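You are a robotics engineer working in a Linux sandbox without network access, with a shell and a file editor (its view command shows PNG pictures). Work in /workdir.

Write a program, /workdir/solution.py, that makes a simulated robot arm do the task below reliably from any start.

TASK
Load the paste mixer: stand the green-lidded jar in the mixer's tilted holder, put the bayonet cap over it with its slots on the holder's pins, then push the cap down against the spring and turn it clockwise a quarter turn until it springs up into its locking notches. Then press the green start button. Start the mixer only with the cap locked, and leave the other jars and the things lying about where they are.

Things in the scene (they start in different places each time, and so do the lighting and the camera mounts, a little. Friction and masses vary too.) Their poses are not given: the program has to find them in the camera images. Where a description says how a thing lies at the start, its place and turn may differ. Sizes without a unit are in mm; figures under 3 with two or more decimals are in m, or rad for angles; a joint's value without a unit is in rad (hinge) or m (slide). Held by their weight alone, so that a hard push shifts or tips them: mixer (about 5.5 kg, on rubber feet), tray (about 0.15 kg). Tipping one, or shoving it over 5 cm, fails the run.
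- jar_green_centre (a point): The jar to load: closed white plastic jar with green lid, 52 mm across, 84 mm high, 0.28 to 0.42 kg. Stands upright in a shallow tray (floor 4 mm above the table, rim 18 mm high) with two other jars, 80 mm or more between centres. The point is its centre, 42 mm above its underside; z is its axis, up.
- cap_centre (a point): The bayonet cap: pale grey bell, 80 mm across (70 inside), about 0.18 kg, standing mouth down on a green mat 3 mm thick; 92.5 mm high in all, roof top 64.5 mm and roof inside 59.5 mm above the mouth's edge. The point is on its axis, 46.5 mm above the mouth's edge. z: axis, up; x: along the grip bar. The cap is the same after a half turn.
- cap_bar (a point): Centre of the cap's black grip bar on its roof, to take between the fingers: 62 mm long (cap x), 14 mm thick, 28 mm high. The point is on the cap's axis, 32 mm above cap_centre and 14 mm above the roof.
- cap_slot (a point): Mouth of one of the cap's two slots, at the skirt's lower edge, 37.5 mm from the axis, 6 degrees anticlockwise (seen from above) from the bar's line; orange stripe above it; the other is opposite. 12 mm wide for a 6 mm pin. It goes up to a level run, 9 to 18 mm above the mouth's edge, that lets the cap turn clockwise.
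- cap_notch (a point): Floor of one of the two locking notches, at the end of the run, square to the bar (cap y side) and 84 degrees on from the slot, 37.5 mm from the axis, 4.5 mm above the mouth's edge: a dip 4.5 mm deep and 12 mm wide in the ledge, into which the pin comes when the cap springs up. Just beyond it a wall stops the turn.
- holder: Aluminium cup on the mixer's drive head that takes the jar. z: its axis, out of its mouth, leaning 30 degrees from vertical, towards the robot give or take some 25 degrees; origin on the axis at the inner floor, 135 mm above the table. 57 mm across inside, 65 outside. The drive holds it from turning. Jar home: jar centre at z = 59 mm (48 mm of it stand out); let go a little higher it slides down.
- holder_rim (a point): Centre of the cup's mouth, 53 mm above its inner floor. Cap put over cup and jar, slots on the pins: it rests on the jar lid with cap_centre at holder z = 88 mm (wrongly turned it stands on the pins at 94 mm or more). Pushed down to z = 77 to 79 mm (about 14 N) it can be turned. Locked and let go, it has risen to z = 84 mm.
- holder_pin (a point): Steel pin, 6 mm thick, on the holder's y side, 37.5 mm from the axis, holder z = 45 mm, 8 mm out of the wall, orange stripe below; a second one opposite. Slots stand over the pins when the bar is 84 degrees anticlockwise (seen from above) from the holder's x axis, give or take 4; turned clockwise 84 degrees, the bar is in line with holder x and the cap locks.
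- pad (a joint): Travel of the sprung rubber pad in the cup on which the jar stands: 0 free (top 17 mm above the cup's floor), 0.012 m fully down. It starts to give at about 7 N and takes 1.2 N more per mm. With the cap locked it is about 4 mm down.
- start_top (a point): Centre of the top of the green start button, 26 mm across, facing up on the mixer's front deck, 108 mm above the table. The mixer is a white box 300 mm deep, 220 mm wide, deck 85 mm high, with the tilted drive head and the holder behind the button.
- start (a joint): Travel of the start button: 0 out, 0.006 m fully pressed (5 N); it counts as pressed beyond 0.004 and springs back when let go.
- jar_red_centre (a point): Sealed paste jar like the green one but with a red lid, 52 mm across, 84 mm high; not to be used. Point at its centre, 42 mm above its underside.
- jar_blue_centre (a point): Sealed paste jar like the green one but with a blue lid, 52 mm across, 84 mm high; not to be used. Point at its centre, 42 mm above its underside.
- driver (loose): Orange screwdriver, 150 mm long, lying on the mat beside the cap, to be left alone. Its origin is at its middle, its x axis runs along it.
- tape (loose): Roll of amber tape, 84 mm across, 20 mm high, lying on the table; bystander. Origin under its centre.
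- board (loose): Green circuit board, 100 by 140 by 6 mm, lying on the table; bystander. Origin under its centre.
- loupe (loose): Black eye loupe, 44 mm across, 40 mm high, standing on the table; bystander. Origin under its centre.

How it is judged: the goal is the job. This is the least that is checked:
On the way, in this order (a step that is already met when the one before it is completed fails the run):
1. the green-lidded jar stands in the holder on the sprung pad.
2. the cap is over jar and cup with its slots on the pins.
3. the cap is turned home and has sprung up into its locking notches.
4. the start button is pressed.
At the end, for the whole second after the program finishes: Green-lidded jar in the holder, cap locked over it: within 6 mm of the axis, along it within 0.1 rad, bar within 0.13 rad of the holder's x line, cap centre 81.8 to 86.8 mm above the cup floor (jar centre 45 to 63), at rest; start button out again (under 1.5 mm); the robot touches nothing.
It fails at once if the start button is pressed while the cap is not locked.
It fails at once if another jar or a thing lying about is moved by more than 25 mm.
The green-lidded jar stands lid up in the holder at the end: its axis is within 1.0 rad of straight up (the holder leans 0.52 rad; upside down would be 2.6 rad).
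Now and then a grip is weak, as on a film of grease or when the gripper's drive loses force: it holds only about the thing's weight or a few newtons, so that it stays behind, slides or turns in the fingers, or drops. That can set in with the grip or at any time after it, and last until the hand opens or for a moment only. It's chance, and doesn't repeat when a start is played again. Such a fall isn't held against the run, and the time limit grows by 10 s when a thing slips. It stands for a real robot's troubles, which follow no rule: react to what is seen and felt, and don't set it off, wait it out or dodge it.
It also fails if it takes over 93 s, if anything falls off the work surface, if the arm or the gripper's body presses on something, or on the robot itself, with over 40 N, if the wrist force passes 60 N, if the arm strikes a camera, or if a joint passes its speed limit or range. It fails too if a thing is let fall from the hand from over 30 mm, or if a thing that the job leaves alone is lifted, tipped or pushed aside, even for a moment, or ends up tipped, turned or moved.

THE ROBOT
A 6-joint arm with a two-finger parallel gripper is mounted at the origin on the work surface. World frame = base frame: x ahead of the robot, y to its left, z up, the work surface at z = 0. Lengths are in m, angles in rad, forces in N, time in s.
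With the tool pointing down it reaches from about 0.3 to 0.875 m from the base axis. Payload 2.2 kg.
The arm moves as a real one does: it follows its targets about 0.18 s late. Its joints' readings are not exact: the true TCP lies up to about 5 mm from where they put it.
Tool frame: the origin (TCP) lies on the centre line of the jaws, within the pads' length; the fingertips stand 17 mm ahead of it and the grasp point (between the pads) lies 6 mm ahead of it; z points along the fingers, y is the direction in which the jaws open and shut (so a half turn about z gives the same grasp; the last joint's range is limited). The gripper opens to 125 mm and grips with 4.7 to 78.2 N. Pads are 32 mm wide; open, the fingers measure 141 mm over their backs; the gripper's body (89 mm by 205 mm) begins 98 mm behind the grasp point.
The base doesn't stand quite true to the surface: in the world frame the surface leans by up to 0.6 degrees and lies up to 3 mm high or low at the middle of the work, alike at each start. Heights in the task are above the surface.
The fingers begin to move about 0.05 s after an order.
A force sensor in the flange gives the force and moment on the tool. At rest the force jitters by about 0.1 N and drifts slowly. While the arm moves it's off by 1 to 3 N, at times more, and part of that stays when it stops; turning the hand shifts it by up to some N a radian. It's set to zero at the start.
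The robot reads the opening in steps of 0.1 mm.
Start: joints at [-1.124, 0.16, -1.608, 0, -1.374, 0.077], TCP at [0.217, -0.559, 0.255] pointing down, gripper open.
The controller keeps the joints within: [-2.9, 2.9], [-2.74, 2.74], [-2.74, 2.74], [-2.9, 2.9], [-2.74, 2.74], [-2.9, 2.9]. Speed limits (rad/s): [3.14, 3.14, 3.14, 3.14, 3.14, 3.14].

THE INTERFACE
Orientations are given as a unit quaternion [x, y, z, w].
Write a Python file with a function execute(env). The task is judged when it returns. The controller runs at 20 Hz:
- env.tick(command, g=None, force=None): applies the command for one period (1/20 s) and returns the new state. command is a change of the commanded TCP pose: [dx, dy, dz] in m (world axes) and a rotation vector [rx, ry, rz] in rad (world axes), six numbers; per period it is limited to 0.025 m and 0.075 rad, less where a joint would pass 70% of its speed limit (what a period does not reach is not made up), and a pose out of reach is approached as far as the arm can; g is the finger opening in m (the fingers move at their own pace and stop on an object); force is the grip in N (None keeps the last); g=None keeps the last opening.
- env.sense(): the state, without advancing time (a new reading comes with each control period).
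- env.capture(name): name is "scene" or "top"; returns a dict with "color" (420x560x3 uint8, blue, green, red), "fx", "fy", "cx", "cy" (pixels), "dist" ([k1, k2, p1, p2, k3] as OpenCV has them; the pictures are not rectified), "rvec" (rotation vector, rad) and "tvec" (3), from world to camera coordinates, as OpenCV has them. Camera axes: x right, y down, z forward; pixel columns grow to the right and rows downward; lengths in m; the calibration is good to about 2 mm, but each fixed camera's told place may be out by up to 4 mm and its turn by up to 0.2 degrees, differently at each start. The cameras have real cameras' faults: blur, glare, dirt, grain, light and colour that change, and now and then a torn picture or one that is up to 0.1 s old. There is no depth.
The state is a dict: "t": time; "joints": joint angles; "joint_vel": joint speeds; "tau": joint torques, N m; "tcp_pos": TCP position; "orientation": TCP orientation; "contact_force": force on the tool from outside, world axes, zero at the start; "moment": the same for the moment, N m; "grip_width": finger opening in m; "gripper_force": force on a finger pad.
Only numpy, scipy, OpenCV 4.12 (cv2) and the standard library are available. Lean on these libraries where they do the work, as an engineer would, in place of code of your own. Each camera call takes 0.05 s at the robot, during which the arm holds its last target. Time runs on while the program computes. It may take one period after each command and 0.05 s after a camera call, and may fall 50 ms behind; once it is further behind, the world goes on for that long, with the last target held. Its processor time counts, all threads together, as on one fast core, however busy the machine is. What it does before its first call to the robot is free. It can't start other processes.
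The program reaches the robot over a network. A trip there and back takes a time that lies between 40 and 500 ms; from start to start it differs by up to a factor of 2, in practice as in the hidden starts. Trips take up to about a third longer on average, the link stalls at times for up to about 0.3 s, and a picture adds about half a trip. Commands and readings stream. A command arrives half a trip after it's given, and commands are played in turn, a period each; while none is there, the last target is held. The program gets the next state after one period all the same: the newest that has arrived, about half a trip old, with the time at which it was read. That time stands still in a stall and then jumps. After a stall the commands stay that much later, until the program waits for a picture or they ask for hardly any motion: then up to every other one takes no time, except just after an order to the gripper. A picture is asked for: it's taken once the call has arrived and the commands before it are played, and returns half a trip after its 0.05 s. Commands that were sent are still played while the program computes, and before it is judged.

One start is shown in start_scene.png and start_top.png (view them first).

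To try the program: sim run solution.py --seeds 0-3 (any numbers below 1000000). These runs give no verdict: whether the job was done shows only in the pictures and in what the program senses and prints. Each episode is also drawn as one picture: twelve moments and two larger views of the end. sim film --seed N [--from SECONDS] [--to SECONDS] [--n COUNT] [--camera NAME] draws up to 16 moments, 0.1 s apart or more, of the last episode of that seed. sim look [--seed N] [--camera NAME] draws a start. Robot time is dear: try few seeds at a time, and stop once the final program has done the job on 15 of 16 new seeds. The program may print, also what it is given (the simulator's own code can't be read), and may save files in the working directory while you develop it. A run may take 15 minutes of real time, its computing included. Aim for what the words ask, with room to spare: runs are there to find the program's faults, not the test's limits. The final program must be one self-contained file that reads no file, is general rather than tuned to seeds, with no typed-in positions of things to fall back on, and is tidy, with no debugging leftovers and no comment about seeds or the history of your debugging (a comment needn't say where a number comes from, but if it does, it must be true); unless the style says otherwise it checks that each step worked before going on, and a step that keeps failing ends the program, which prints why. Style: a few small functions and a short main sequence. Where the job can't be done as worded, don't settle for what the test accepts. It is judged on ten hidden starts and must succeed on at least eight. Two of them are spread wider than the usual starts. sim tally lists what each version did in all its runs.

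View /workdir/start_scene.png

View /workdir/start_top.png

```bash
cd /workdir; ls -la; sim --help; sim run --help; sim look --help; sim film --help; nproc; python3 -c "import cv2,scipy,numpy;print(cv2.__version__,scipy.__version__,numpy.__version__)"
```

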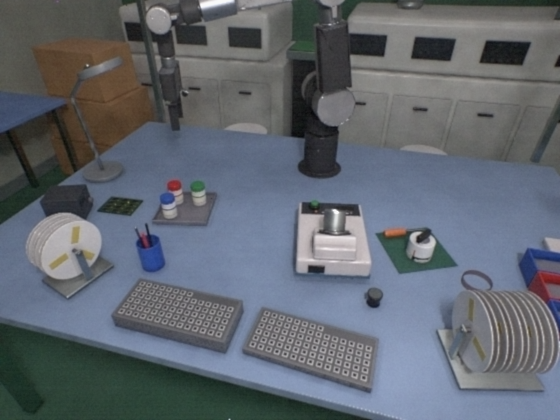

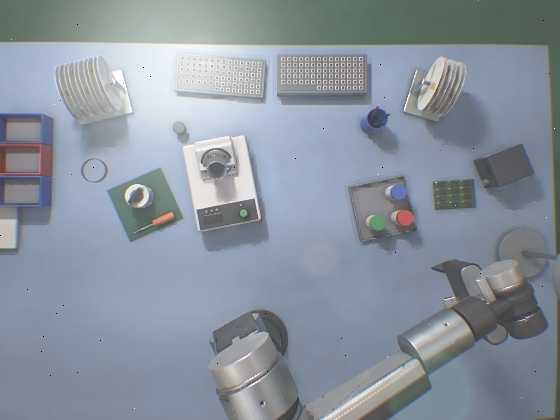

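```text
total 532
drwxr-xr-x  3 agent agent   4096 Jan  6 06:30 .
drwxr-xr-x 23 root  root    4096 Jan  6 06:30 ..
drwxr-xr-x  2 agent agent   4096 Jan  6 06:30 pics
-rw-r--r--  1 agent agent 294705 Jan  1  1970 start_scene.png
-rw-r--r--  1 agent agent 233795 Jan  1  1970 start_top.png
usage: sim [-h] {run,look,film,tally} ...

positional arguments:
  {run,look,film,tally}

options:
  -h, --help            show this help message and exit
usage: sim run [-h] [--seeds SEEDS] [--film] program

positional arguments:
  program

options:
  -h, --help     show this help message and exit
  --seeds SEEDS
  --film
usage: sim look [-h] [--seed SEED] [--camera CAMERA]

options:
  -h, --help       show this help message and exit
  --seed SEED
  --camera CAMERA
usage: sim film [-h] [--seed SEED] [--from START] [--to STOP] [--n N]
                [--camera CAMERA]

options:
  -h, --help       show this help message and exit
  --seed SEED
  --from START
  --to STOP
  --n N
  --camera CAMERA
4
4.12.0 1.16.1 2.3.5
```

```bash
cd /workdir; mkdir -p d; cat > grab.py <<'E'
import numpy as np, pickle, time, os
def execute(env):
    s=env.sense(); print(s)
    out=[]
    for i in range(6):
        for n in ("top","scene"):
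            c=env.capture(n); out.append((n,c))
        print(env.sense()['t'])
    for n,c in out[:2]: print(n,{k:v for k,v in c.items() if k!='color'})
    k=len(os.listdir('d'))
    pickle.dump(out,open('d/g%d_%d.pkl'%(k,os.getpid()),'wb'))
E
time sim run grab.py --seeds 0-1; ls d pics; sim tally
```

```bash
cd /workdir; sim look --seed 2; sim look --seed 3 --camera top;  sim look --seed 3 --camera xx; ls pics
```

```text
seed 0: ran (2.78 s)
  peaks (forces smoothed over 0.04 s; joint_speed as a share of its limit): {'wrist_N': 0.83, 'joint_speed': 0.0}
  printed:
    {'t': 0.0, 'joints': array([-1.12423066,  0.16620638, -1.61774663,  0.00238653, -1.37375908,
            0.07664958]), 'joint_vel': array([ 0.000459  ,  0.0062618 , -0.01356417,  0.00102629, -0.00446705,
            0.00010943]), 'tau': array([-3.05521507e-02, -3.92304805e+01,  3.00100724e+01, -1.83660091e+00,
           -1.16165744e-01,  8.62738605e-03]), 'tcp_pos': array([ 0.21536859, -0.55414163,  0.24643724]), 'orientation': array([ 0.82492233, -0.56518743, -0.00639475, -0.00504278]), 'contact_force': array([0., 0., 0.]), 'moment': array([-5.53133737e-05, -7.78276840e-04,  4.70787754e-04]), 'gripper_force': 0.0, 'grip_width': 0.125005}
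    0.2167
    0.4583
    0.7083
    0.9917
    1.225
    1.4583
    top {'fx': 424.375, 'fy': 424.375, 'cx': 271.625, 'cy': 191.5625, 'dist': array([ 0.16, -0.22,  0.  ,  0.  ,  0.  ]), 'rvec': array([ 2.18385338, -2.19709753,  0.05913491]), 'tvec': array([-0.03541968,  0.53375073,  1.49461852])}
    scene {'fx': 370.055, 'fy': 370.055, 'cx': 279.5, 'cy': 209.5, 'dist': array([-0.05,  0.06,  0.  ,  0.  ,  0.  ]), 'rvec': array([ 1.45073302,  1.87960665, -0.96102685]), 'tvec': array([ 0.1485004 , -0.18702051,  1.69097803])}
seed 1: ran (3.05 s)
  peaks (forces smoothed over 0.04 s; joint_speed as a share of its limit): {'wrist_N': 0.83, 'joint_speed': 0.0}
  printed:
    {'t': 0.0, 'joints': array([-1.1242081 ,  0.16622706, -1.61777809,  0.00236407, -1.37375271,
            0.07670926]), 'joint_vel': array([-0.00141861,  0.00758538, -0.01316371,  0.00204332,  0.00075775,
            0.00247854]), 'tau': array([-2.54081315e-02, -3.92615864e+01,  3.00218128e+01, -1.83307813e+00,
           -8.99529671e-02,  2.12288262e-02]), 'tcp_pos': array([ 0.21536726, -0.55412709,  0.24640973]), 'orientation': array([ 0.82491297, -0.56520078, -0.00642027, -0.00504444]), 'contact_force': array([0., 0., 0.]), 'moment': array([0.00902067, 0.00601343, 0.00339909]), 'gripper_force': 0.0, 'grip_width': 0.125005}
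    0.2583
    0.5667
    0.8667
    1.15
    1.4333
    1.7167
    top {'fx': 424.375, 'fy': 424.375, 'cx': 271.625, 'cy': 191.5625, 'dist': array([ 0.16, -0.22,  0.  ,  0.  ,  0.  ]), 'rvec': array([ 2.16269305, -2.20742428,  0.06458159]), 'tvec': array([-0.01464435,  0.53219353,  1.51408989])}
    scene {'fx': 370.055, 'fy': 370.055, 'cx': 279.5, 'cy': 209.5, 'dist': array([-0.05,  0.06,  0.  ,  0.  ,  0.  ]), 'rvec': array([ 1.46273999,  1.83889081, -0.96073165]), 'tvec': array([ 0.12493294, -0.18608981,  1.6744687 ])}
2 run
d:
g0_868.pkl
g1_869.pkl

pics:
version 1, grab.py: 2 runs, on seeds 0-1; peak wrist force 1 N, highest fall 0 mm, largest shift of a thing to be left alone 0 mm
The program as it stands hasn't run.

real	0m13.974s
user	0m0.038s
sys	0m0.007s
```

```text
picture: /workdir/pics/look_1.png
picture: /workdir/pics/look_2.png
look_1.png
look_2.png
refused: cameras: scene, top
```

```bash
cd /workdir; cat > v.py <<'E'
import pickle,cv2,numpy as np,glob
for k,f in enumerate(sorted(glob.glob('d/g*.pkl'))):
    o=pickle.load(open(f,'rb'))
    for n in('top','scene'):
        ims=[c['color'] for m,c in o if m==n]
        c=[c for m,c in o if m==n][0]
        R=cv2.Rodrigues(c['rvec'])[0]; print(n,-R.T@c['tvec'])
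        med=np.median(ims,0).astype(np.uint8)
        cv2.imwrite(f'pics/{n}{k}.png',cv2.resize(med,None,fx=2.5,fy=2.5,interpolation=cv2.INTER_CUBIC))
E
python3 v.py
```

View /workdir/pics/top0.png

View /workdir/pics/scene0.png

View /workdir/pics/top1.png

View /workdir/pics/look_1.png

```text
top [ 0.44666733 -0.04377104  1.52269541]
scene [1.48099824 0.21460836 0.82281419]
top [ 0.43170244 -0.03407546  1.5454399 ]
scene [1.4828177  0.19280672 0.78623174]
```

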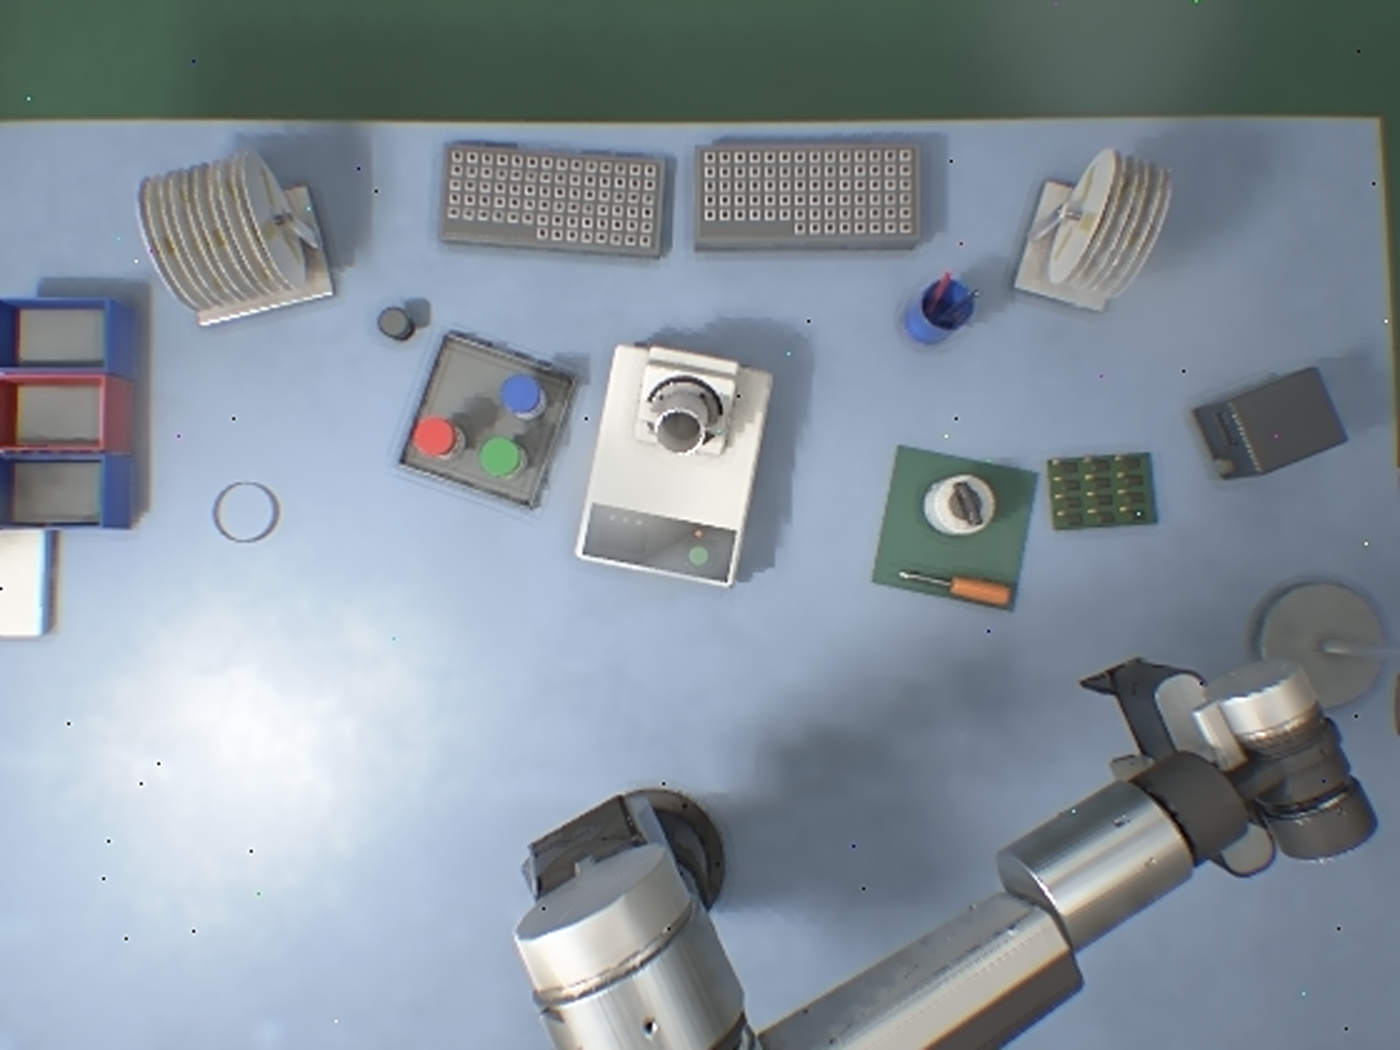

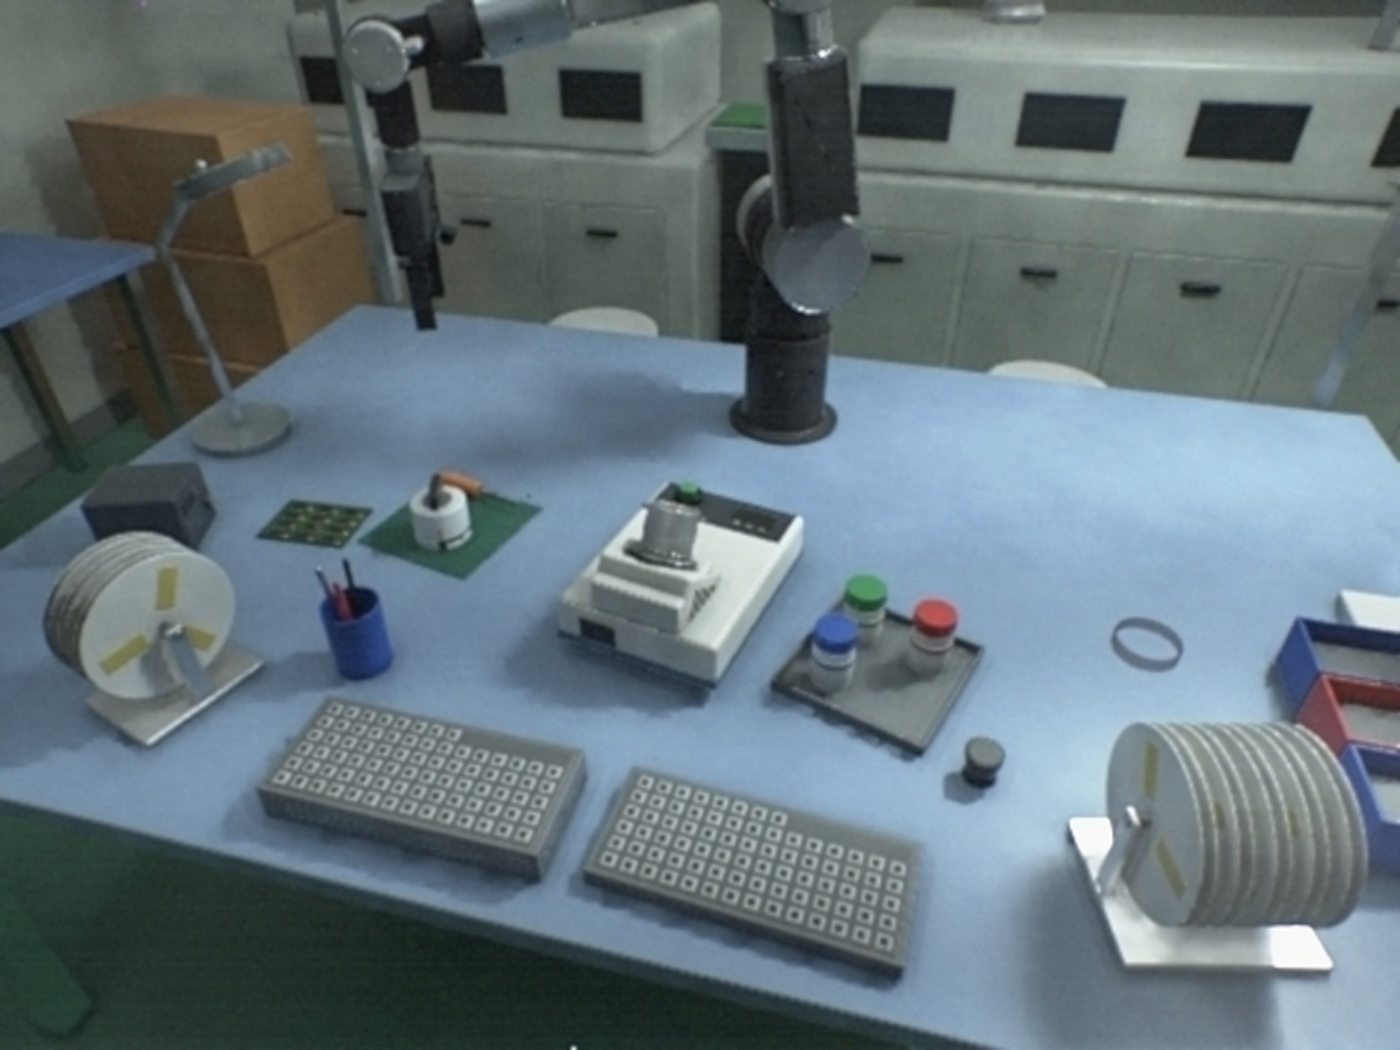

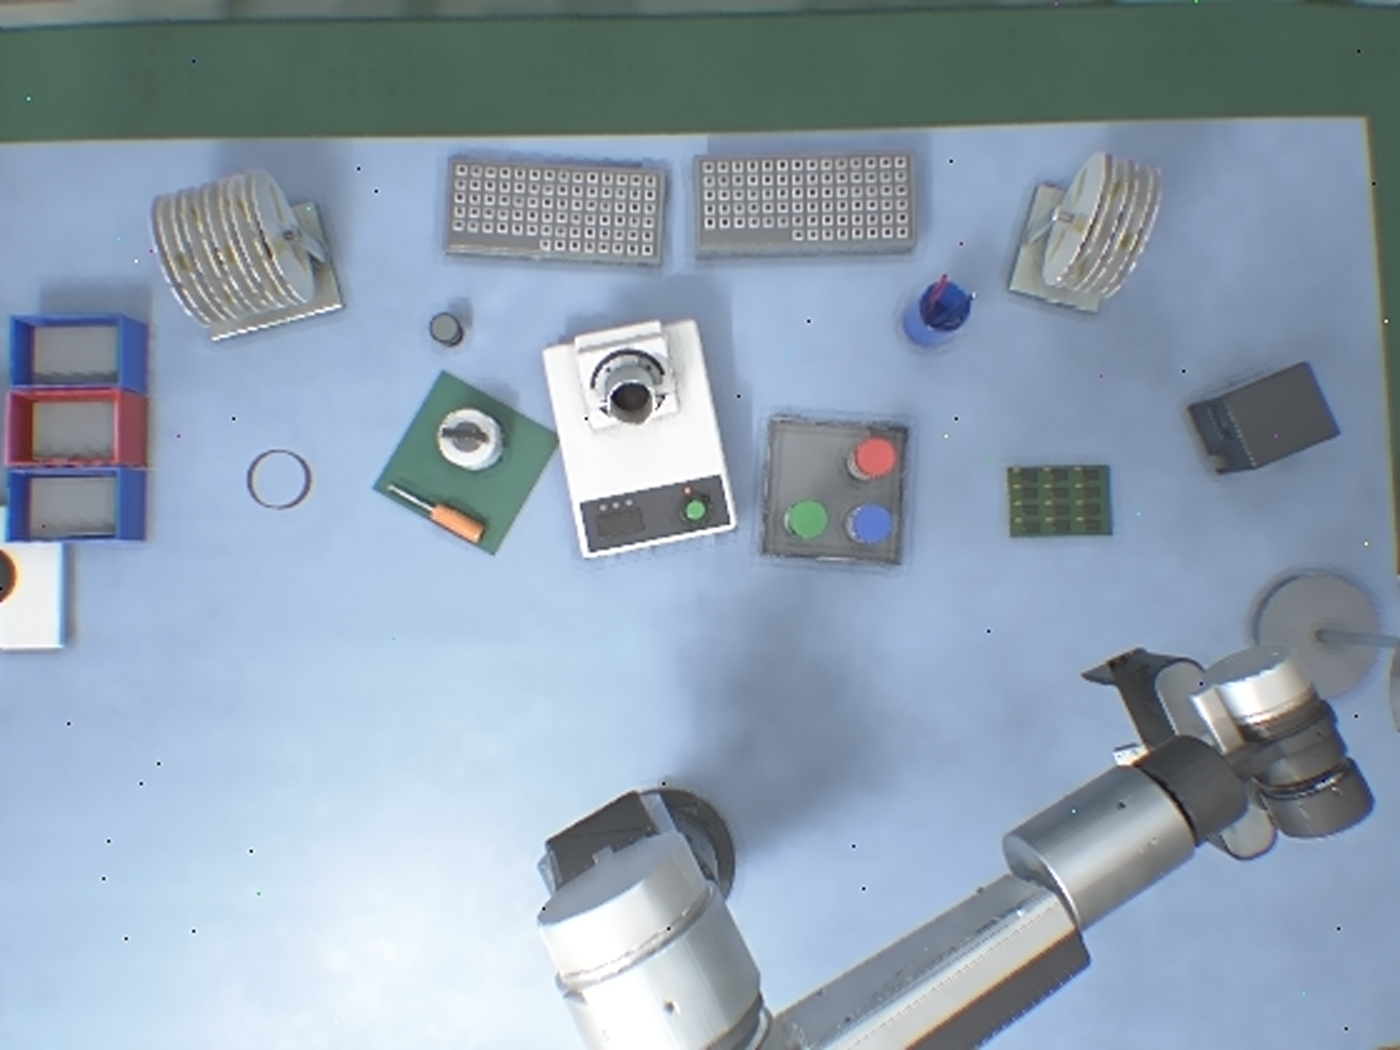

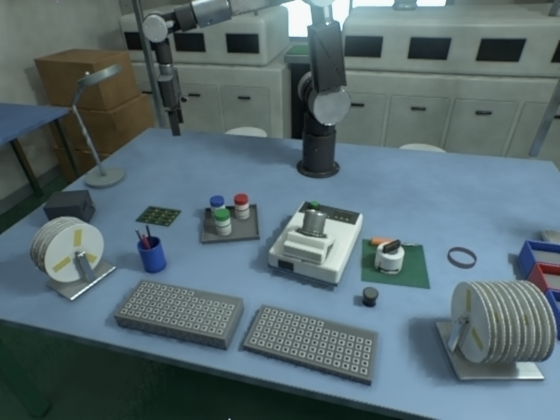

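```bash
cd /workdir; cat > grab.py <<'E'
import numpy as np, pickle, time, os
def execute(env):
    out=[]
    for i in range(4):
        for n in ("top","scene"):
            c=env.capture(n); out.append((n,c))
    print(env.sense()['t'])
    k=len(os.listdir('d'))
    pickle.dump(out,open('d/g%02d_%d.pkl'%(k,os.getpid()),'wb'))
E
mv d/g0_* d/g00_0.pkl; mv d/g1_* d/g01_0.pkl
sim run grab.py --seeds 2-19 | grep -v peaks | tr '\n' ' '; ls d
cat > v.py <<'E'
import pickle,cv2,numpy as np,glob
T=[]
for k,f in enumerate(sorted(glob.glob('d/g*.pkl'))):
    o=pickle.load(open(f,'rb'))
    ims=[c['color'] for m,c in o if m=='top']
    med=np.median(ims,0).astype(np.uint8)
    T.append(med[100:270,90:450])
cv2.imwrite('pics/all.png',np.vstack([np.hstack(T[i:i+4]) for i in range(0,20,4)]))
E
python3 v.py
```

View /workdir/pics/all.png

```text
seed 2: ran (2.36 s)   printed:     1.0417 seed 3: ran (2.46 s)   printed:     1.1333 seed 4: ran (2.26 s)   printed:     0.9417 seed 5: ran (2.55 s)   printed:     1.225 seed 6: ran (2.63 s)   printed:     1.2917 seed 7: ran (2.34 s)   printed:     1.0167 seed 8: ran (2.38 s)   printed:     1.05 seed 9: ran (2.25 s)   printed:     0.9333 seed 10: ran (2.28 s, 0.05 s of it while the program computed)   printed:     0.9083 seed 11: ran (2.36 s)   printed:     1.0333 seed 12: ran (2.23 s)   printed:     0.9167 seed 13: ran (2.28 s)   printed:     0.95 seed 14: ran (2.26 s)   printed:     0.925 seed 15: ran (2.23 s)   printed:     0.9 seed 16: ran (2.53 s)   printed:     1.2 seed 17: ran (2.29 s)   printed:     0.9583 seed 18: ran (2.38 s)   printed:     1.0417 seed 19: ran (2.46 s)   printed:     1.125 18 run g00_0.pkl
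g01_0.pkl
g02_2412.pkl
g03_2411.pkl
g04_2416.pkl
g05_2413.pkl
g06_4189.pkl
g07_4251.pkl
g08_4437.pkl
g09_4441.pkl
g10_5960.pkl
g11_5936.pkl
g12_6270.pkl
g13_6402.pkl
g14_7967.pkl
g15_8120.pkl
g16_8219.pkl
g17_8606.pkl
g18_9775.pkl
g19_10008.pkl
```

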